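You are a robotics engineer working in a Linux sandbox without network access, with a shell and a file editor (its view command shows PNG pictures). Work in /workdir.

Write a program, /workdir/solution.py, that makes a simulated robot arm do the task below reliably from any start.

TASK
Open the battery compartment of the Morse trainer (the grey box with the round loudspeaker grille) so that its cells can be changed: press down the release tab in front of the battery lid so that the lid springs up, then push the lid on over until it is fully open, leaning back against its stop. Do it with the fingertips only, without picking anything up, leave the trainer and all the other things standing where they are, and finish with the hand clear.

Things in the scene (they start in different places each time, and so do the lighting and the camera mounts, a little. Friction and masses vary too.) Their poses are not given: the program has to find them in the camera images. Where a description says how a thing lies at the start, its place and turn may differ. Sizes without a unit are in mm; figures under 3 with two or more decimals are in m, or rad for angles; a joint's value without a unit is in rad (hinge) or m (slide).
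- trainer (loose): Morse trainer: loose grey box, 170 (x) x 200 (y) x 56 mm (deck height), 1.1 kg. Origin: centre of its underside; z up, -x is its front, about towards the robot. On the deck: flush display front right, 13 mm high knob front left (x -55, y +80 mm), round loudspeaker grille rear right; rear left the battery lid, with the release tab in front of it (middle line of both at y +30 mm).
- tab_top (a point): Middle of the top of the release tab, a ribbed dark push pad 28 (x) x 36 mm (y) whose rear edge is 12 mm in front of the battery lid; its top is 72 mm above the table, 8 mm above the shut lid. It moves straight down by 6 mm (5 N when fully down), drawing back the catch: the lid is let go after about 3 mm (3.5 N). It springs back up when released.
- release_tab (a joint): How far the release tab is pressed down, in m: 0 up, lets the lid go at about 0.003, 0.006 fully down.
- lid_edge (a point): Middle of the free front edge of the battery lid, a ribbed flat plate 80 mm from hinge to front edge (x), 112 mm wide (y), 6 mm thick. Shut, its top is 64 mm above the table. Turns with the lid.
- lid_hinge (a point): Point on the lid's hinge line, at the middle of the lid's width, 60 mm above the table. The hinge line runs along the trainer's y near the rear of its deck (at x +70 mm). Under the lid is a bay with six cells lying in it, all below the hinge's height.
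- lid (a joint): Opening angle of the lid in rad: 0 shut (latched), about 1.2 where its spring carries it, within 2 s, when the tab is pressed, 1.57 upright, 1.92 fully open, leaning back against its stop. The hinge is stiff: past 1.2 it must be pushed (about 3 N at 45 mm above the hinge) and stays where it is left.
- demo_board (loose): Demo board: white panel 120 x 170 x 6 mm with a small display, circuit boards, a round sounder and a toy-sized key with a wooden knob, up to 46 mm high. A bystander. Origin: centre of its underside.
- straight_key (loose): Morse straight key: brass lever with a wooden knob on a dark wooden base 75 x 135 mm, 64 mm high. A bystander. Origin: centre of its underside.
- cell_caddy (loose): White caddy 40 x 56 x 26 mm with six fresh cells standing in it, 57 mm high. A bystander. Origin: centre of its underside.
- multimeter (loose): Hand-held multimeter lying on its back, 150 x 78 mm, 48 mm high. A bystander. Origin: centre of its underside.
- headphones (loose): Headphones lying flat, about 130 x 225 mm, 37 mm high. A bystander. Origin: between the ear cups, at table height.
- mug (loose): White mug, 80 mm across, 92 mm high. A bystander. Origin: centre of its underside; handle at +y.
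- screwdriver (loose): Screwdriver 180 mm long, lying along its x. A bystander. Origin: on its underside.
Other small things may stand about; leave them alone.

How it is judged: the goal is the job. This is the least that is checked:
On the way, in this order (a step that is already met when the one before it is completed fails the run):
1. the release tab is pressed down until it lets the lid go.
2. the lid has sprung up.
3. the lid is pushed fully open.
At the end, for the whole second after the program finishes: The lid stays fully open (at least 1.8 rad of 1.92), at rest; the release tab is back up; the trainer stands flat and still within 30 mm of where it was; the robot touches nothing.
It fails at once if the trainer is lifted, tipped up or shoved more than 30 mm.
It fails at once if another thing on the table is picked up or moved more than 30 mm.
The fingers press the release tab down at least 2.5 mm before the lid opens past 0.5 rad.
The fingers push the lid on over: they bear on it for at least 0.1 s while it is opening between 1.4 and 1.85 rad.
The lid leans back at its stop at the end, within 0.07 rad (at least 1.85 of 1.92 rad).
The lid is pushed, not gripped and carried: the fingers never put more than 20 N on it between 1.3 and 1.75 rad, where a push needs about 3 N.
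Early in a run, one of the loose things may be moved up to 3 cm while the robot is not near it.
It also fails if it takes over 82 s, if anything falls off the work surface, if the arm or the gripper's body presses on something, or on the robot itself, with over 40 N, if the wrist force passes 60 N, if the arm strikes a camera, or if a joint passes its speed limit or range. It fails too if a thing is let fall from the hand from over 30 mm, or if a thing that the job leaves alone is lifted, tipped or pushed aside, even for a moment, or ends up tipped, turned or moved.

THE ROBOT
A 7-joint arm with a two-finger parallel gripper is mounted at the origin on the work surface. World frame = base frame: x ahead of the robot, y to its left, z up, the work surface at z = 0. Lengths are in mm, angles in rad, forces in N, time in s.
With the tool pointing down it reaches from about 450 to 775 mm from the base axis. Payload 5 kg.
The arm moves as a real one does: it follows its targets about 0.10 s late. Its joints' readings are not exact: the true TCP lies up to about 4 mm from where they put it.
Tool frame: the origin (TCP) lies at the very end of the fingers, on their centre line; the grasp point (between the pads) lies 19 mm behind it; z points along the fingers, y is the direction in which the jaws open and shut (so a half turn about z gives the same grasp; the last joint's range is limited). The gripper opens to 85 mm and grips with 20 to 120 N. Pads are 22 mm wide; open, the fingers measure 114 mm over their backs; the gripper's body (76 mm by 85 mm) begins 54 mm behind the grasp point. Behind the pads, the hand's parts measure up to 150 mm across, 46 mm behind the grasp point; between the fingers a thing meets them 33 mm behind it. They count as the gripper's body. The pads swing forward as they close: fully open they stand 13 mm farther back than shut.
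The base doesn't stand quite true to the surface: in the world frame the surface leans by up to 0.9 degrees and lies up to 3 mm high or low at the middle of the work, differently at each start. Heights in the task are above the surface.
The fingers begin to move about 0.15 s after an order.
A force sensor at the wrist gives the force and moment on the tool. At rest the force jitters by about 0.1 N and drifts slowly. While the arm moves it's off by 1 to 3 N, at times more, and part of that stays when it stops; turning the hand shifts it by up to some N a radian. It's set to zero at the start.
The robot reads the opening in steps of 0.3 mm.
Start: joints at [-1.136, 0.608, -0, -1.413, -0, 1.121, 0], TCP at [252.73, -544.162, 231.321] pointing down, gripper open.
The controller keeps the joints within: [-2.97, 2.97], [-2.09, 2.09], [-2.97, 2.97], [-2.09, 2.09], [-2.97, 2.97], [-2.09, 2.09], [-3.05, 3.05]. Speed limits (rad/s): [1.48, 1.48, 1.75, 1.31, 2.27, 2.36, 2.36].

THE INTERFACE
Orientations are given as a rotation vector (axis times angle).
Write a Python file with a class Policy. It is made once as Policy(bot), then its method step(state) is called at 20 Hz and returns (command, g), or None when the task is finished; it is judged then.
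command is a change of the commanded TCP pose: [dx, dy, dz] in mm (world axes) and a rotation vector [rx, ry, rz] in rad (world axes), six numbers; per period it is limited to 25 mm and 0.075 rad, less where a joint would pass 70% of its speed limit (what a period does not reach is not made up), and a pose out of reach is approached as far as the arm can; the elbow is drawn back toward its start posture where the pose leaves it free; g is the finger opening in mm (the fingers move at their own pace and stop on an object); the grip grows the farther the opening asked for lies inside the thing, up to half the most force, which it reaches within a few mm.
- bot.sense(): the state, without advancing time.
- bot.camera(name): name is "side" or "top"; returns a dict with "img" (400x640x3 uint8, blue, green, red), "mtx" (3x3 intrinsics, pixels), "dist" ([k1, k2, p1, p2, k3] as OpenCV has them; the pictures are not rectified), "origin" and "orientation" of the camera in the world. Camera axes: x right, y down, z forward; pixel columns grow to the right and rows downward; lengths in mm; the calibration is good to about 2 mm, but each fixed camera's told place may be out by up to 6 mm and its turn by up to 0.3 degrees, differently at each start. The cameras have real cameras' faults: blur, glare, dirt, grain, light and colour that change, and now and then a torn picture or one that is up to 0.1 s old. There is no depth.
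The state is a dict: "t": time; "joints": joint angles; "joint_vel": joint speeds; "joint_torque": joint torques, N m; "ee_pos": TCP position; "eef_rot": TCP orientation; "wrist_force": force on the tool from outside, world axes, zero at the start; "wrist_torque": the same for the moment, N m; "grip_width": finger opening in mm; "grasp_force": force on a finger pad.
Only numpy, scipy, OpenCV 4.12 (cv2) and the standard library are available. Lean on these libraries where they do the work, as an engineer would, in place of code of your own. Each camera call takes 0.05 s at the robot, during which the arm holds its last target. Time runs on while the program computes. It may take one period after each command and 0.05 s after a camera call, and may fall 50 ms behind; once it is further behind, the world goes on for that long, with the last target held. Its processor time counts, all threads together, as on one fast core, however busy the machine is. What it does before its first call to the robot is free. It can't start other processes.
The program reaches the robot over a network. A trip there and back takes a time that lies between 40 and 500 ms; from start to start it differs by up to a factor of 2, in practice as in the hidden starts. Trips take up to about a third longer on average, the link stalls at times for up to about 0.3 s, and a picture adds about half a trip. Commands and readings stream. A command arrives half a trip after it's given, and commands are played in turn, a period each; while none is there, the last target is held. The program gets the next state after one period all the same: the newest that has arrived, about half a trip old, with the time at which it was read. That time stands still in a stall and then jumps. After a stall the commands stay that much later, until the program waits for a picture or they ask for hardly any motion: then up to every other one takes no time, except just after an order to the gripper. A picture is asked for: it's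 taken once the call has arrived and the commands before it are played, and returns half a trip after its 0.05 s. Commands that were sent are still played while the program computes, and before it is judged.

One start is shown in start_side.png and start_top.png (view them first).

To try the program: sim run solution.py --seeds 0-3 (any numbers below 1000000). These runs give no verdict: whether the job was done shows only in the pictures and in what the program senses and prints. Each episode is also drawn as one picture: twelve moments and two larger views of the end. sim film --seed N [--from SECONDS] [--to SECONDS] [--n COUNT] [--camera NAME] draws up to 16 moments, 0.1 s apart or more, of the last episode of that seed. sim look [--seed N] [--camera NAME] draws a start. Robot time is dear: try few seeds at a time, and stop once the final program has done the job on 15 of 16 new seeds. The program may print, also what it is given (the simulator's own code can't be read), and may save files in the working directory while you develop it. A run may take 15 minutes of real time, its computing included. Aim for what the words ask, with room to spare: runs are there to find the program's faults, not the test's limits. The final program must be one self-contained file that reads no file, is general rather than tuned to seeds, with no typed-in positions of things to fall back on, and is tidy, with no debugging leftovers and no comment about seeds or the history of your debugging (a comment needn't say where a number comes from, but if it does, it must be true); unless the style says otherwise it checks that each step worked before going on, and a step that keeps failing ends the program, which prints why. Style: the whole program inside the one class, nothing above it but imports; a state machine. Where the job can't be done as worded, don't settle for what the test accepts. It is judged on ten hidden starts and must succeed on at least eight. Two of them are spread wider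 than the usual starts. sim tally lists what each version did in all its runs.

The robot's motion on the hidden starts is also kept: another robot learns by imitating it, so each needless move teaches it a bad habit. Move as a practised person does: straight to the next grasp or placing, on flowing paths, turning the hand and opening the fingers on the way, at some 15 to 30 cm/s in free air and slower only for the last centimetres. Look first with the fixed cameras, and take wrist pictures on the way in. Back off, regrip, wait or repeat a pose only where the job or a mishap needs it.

View /workdir/start_side.png

View /workdir/start_top.png

```bash
cd /workdir; ls -la; sim --help; sim run --help; sim look --help; sim film --help; nproc; python3 -c "import sys,scipy,numpy;print(sys.version,scipy.__version__,numpy.__version__)"
```

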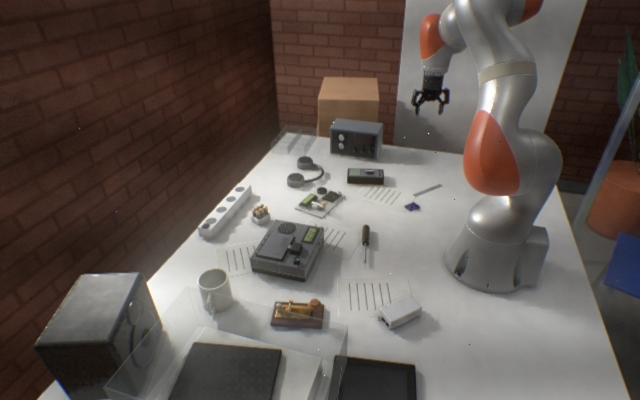

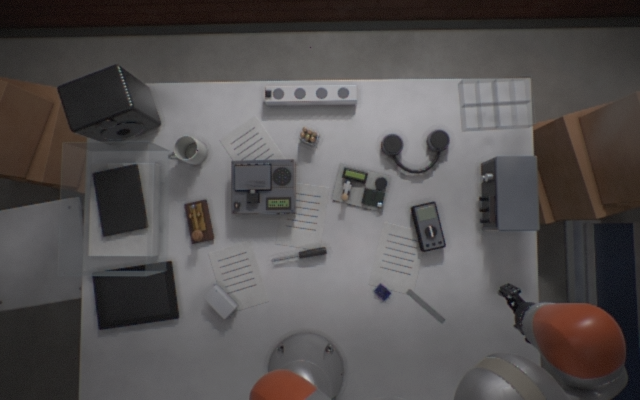

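```text
total 620
drwxr-xr-x  3 agent agent   4096 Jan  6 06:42 .
drwxr-xr-x 23 root  root    4096 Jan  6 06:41 ..
drwxr-xr-x  2 agent agent   4096 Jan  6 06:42 pics
-rw-r--r--  1 agent agent 315774 Jan  1  1970 start_side.png
-rw-r--r--  1 agent agent 301137 Jan  1  1970 start_top.png
usage: sim [-h] {run,look,film,tally} ...

positional arguments:
  {run,look,film,tally}

options:
  -h, --help            show this help message and exit
usage: sim run [-h] [--seeds SEEDS] [--film] program

positional arguments:
  program

options:
  -h, --help     show this help message and exit
  --seeds SEEDS
  --film
usage: sim look [-h] [--seed SEED] [--camera CAMERA]

options:
  -h, --help       show this help message and exit
  --seed SEED
  --camera CAMERA
usage: sim film [-h] [--seed SEED] [--from START] [--to STOP] [--n N]
                [--camera CAMERA]

options:
  -h, --help       show this help message and exit
  --seed SEED
  --from START
  --to STOP
  --n N
  --camera CAMERA
4
3.13.15 (main, Aug  5 2026, 12:25:43) [GCC 15.3.0] 1.16.1 2.3.5
```

```bash
cd /workdir; mkdir -p data; cat > cap.py <<'E'
import numpy as np, pickle, time, os
class Policy:
    def __init__(s,bot):
        s.bot=bot; out=[]
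        for i in range(3):
            for n in ('top','side'):
                c=bot.camera(n); c['name']=n; c['t']=bot.sense()['t']; out.append(c)
        print(bot.sense(), [c['t'] for c in out])
        for c in out[:2]: print({k:v for k,v in c.items() if k!='img'})
        k=len(os.listdir('/workdir/data'))
        pickle.dump(out,open('/workdir/data/cap_%d.pkl'%time.time_ns(),'wb'))
    def step(s,st): return None
E
time sim run cap.py --seeds 0-3; ls -la data pics; sim look --seed 5; sim look --seed 5 --camera top
```

```text
seed 0: ran (4.96 s)
  peaks (forces smoothed over 0.04 s; joint_speed as a share of its limit): {'wrist_N': 0.05, 'joint_speed': 0.0}
  printed:
    {'t': 3.4167, 'joints': array([-1.13598771e+00,  6.07782428e-01, -3.02031293e-05, -1.41321212e+00,
            8.91576095e-06,  1.12061491e+00, -2.00655688e-05]), 'joint_vel': array([ 0.0005529 , -0.0004838 ,  0.00109365, -0.00167157, -0.00032436,
            0.00141189,  0.0001295 ]), 'joint_torque': array([-1.59971226e-01, -5.80086768e+01, -5.83584667e-01,  2.40331873e+01,
           -6.36441278e-01, -2.16022328e-02, -5.13033820e-03]), 'ee_pos': array([ 252.72020665, -544.15814166,  231.32727291]), 'eef_rot': array([-2.64829728e+00,  1.69000531e+00,  3.00367834e-05]), 'wrist_force': array([ 0.18849717,  0.08428564, -0.1158892 ]), 'wrist_torque': array([ 0.00313369, -0.00308772, -0.00265196]), 'grasp_force': 0.0, 'grip_width': 85.49999999999999} [0.4167, 1.0083, 1.6, 2.2667, 2.8417, 3.4167]
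    {'mtx': array([[390.7 ,   0.  , 324.14],
           [  0.  , 390.15, 202.49],
           [  0.  ,   0.  ,   1.  ]]), 'dist': array([-0.05513,  0.06234, -0.00062,  0.00087, -0.02063]), 'origin': array([ 451.20219188,  -95.73234532, 1287.04503754]), 'orientation': array([-2.1986787 ,  2.1749597 , -0.05390905]), 'name': 'top', 't': 0.4167}
    {'mtx': array([[391.65,   0.  , 327.07],
           [  0.  , 391.16, 201.83],
           [  0.  ,   0.  ,   1.  ]]), 'dist': array([-0.05285,  0.06207,  0.00023,  0.00036, -0.02104]), 'origin': array([179.56345379, 978.60433343, 847.02401806]), 'orientation': array([-0.40542719,  2.62859402, -1.37321839]), 'name': 'side', 't': 1.0083}
seed 1: ran (5.26 s)
  peaks (forces smoothed over 0.04 s; joint_speed as a share of its limit): {'wrist_N': 0.02, 'joint_speed': 0.0}
  printed:
    {'t': 3.75, 'joints': array([-1.13598745e+00,  6.07792095e-01,  3.33267050e-05, -1.41317336e+00,
            7.81727176e-06,  1.12065119e+00, -1.08279892e-05]), 'joint_vel': array([-0.00031791, -0.00050945, -0.0003176 ,  0.00075783, -0.00028   ,
            0.00074346, -0.00060546]), 'joint_torque': array([ 7.22307190e-01, -5.81035944e+01, -1.80307670e-01,  2.39931034e+01,
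           -6.20092921e-01, -2.39168542e-02, -1.29982989e-03]), 'ee_pos': array([ 252.75532084, -544.1487188 ,  231.33543354]), 'eef_rot': array([-2.64830583e+00,  1.68992943e+00,  9.73351191e-06]), 'wrist_force': array([ 0.14679288,  0.02794337, -0.0004168 ]), 'wrist_torque': array([-0.00044077,  0.00291364,  0.00540434]), 'grasp_force': 0.0, 'grip_width': 85.49999999999999} [0.4417, 1.0833, 1.8, 2.4583, 3.1417, 3.75]
    {'mtx': array([[390.7 ,   0.  , 324.14],
           [  0.  , 390.15, 202.49],
           [  0.  ,   0.  ,   1.  ]]), 'dist': array([-0.05513,  0.06234, -0.00062,  0.00087, -0.02063]), 'origin': array([ 465.95527919,  -63.27058445, 1266.99475464]), 'orientation': array([-2.22483737,  2.19122969, -0.08032013]), 'name': 'top', 't': 0.4417}
    {'mtx': array([[391.65,   0.  , 327.07],
           [  0.  , 391.16, 201.83],
           [  0.  ,   0.  ,   1.  ]]), 'dist': array([-0.05285,  0.06207,  0.00023,  0.00036, -0.02104]), 'origin': array([206.16301491, 983.7572239 , 834.21273761]), 'orientation': array([-0.38535995,  2.64422387, -1.40309472]), 'name': 'side', 't': 1.0833}
seed 2: ran (4.78 s)
  peaks (forces smoothed over 0.04 s; joint_speed as a share of its limit): {'wrist_N': 0.02, 'joint_speed': 0.0}
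  printed:
    {'t': 3.3167, 'joints': array([-1.13599049e+00,  6.07770311e-01,  2.23795828e-05, -1.41319614e+00,
           -2.71002679e-05,  1.12059386e+00, -2.36338388e-05]), 'joint_vel': array([-0.00068095, -0.00075149,  0.00076355,  0.00054384,  0.00055588,
           -0.00075694, -0.00045281]), 'joint_torque': array([-3.44366507e-01, -5.80236021e+01, -6.64727617e-01,  2.40592405e+01,
           -6.72703391e-01, -3.30979170e-02, -2.88847747e-02]), 'ee_pos': array([ 252.74338139, -544.16438799,  231.34029911]), 'eef_rot': array([ 2.64832581e+00, -1.68991241e+00,  3.30105518e-05]), 'wrist_force': array([-0.12175755, -0.03110526,  0.1496818 ]), 'wrist_torque': array([-0.00729843,  0.00092674, -0.00441286]), 'grasp_force': 0.0, 'grip_width': 85.49999999999999} [0.4, 0.9667, 1.5333, 2.1583, 2.7417, 3.3167]
    {'mtx': array([[390.7 ,   0.  , 324.14],
           [  0.  , 390.15, 202.49],
           [  0.  ,   0.  ,   1.  ]]), 'dist': array([-0.05513,  0.06234, -0.00062,  0.00087, -0.02063]), 'origin': array([ 444.69016008, -106.15765363, 1266.56673687]), 'orientation': array([-2.17434873,  2.17147851, -0.01901869]), 'name': 'top', 't': 0.4}
    {'mtx': array([[391.65,   0.  , 327.07],
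           [  0.  , 391.16, 201.83],
           [  0.  ,   0.  ,   1.  ]]), 'dist': array([-0.05285,  0.06207,  0.00023,  0.00036, -0.02104]), 'origin': array([178.59088533, 985.19896189, 848.96330961]), 'orientation': array([-0.43062781,  2.62443225, -1.38781617]), 'name': 'side', 't': 0.9667}
seed 3: ran (4.4 s)
  peaks (forces smoothed over 0.04 s; joint_speed as a share of its limit): {'wrist_N': 0.03, 'joint_speed': 0.0}
  printed:
    {'t': 2.9333, 'joints': array([-1.13601793e+00,  6.07802438e-01, -3.22368982e-05, -1.41322497e+00,
           -1.24249056e-05,  1.12062122e+00, -9.12990327e-06]), 'joint_vel': array([ 0.00047363,  0.00023595, -0.00043218,  0.00069705, -0.00022765,
           -0.0003779 ,  0.00014337]), 'joint_torque': array([-8.72367979e-01, -5.83493558e+01, -9.17510398e-01,  2.39006881e+01,
           -6.92390863e-01, -8.77899343e-04, -9.75089983e-03]), 'ee_pos': array([ 252.69305311, -544.15912015,  231.31064114]), 'eef_rot': array([-2.64826565e+00,  1.69004764e+00,  9.91284958e-05]), 'wrist_force': array([ 0.08321183,  0.12162164, -0.03292611]), 'wrist_torque': array([-0.00859231,  0.00402418, -0.00052803]), 'grasp_force': 0.0, 'grip_width': 85.49999999999999} [0.3583, 0.85, 1.35, 1.8583, 2.4, 2.9333]
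    {'mtx': array([[390.7 ,   0.  , 324.14],
           [  0.  , 390.15, 202.49],
           [  0.  ,   0.  ,   1.  ]]), 'dist': array([-0.05513,  0.06234, -0.00062,  0.00087, -0.02063]), 'origin': array([ 457.61102412, -102.09328658, 1297.22093116]), 'orientation': array([-2.21494729,  2.18220623, -0.02885334]), 'name': 'top', 't': 0.3583}
    {'mtx': array([[391.65,   0.  , 327.07],
           [  0.  , 391.16, 201.83],
           [  0.  ,   0.  ,   1.  ]]), 'dist': array([-0.05285,  0.06207,  0.00023,  0.00036, -0.02104]), 'origin': array([184.44871732, 992.57628222, 825.53233362]), 'orientation': array([-0.39505806,  2.63356526, -1.37889174]), 'name': 'side', 't': 0.85}
4 run
data:
total 18024
drwxr-xr-x 2 agent agent    4096 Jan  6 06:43 .
drwxr-xr-x 4 agent agent    4096 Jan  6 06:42 ..
-rw-r--r-- 1 agent agent 4610360 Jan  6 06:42 cap_1799217778928726383.pkl
-rw-r--r-- 1 agent agent 4610360 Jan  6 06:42 cap_1799217779780445748.pkl
-rw-r--r-- 1 agent agent 4610360 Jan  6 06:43 cap_1799217781585813678.pkl
-rw-r--r-- 1 agent agent 4610360 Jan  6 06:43 cap_1799217782721603864.pkl

pics:
total 8
drwxr-xr-x 2 agent agent 4096 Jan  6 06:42 .
drwxr-xr-x 4 agent agent 4096 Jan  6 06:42 ..
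picture: /workdir/pics/look_1.png
picture: /workdir/pics/look_2.png

real	0m38.348s
user	0m0.093s
sys	0m0.008s
```

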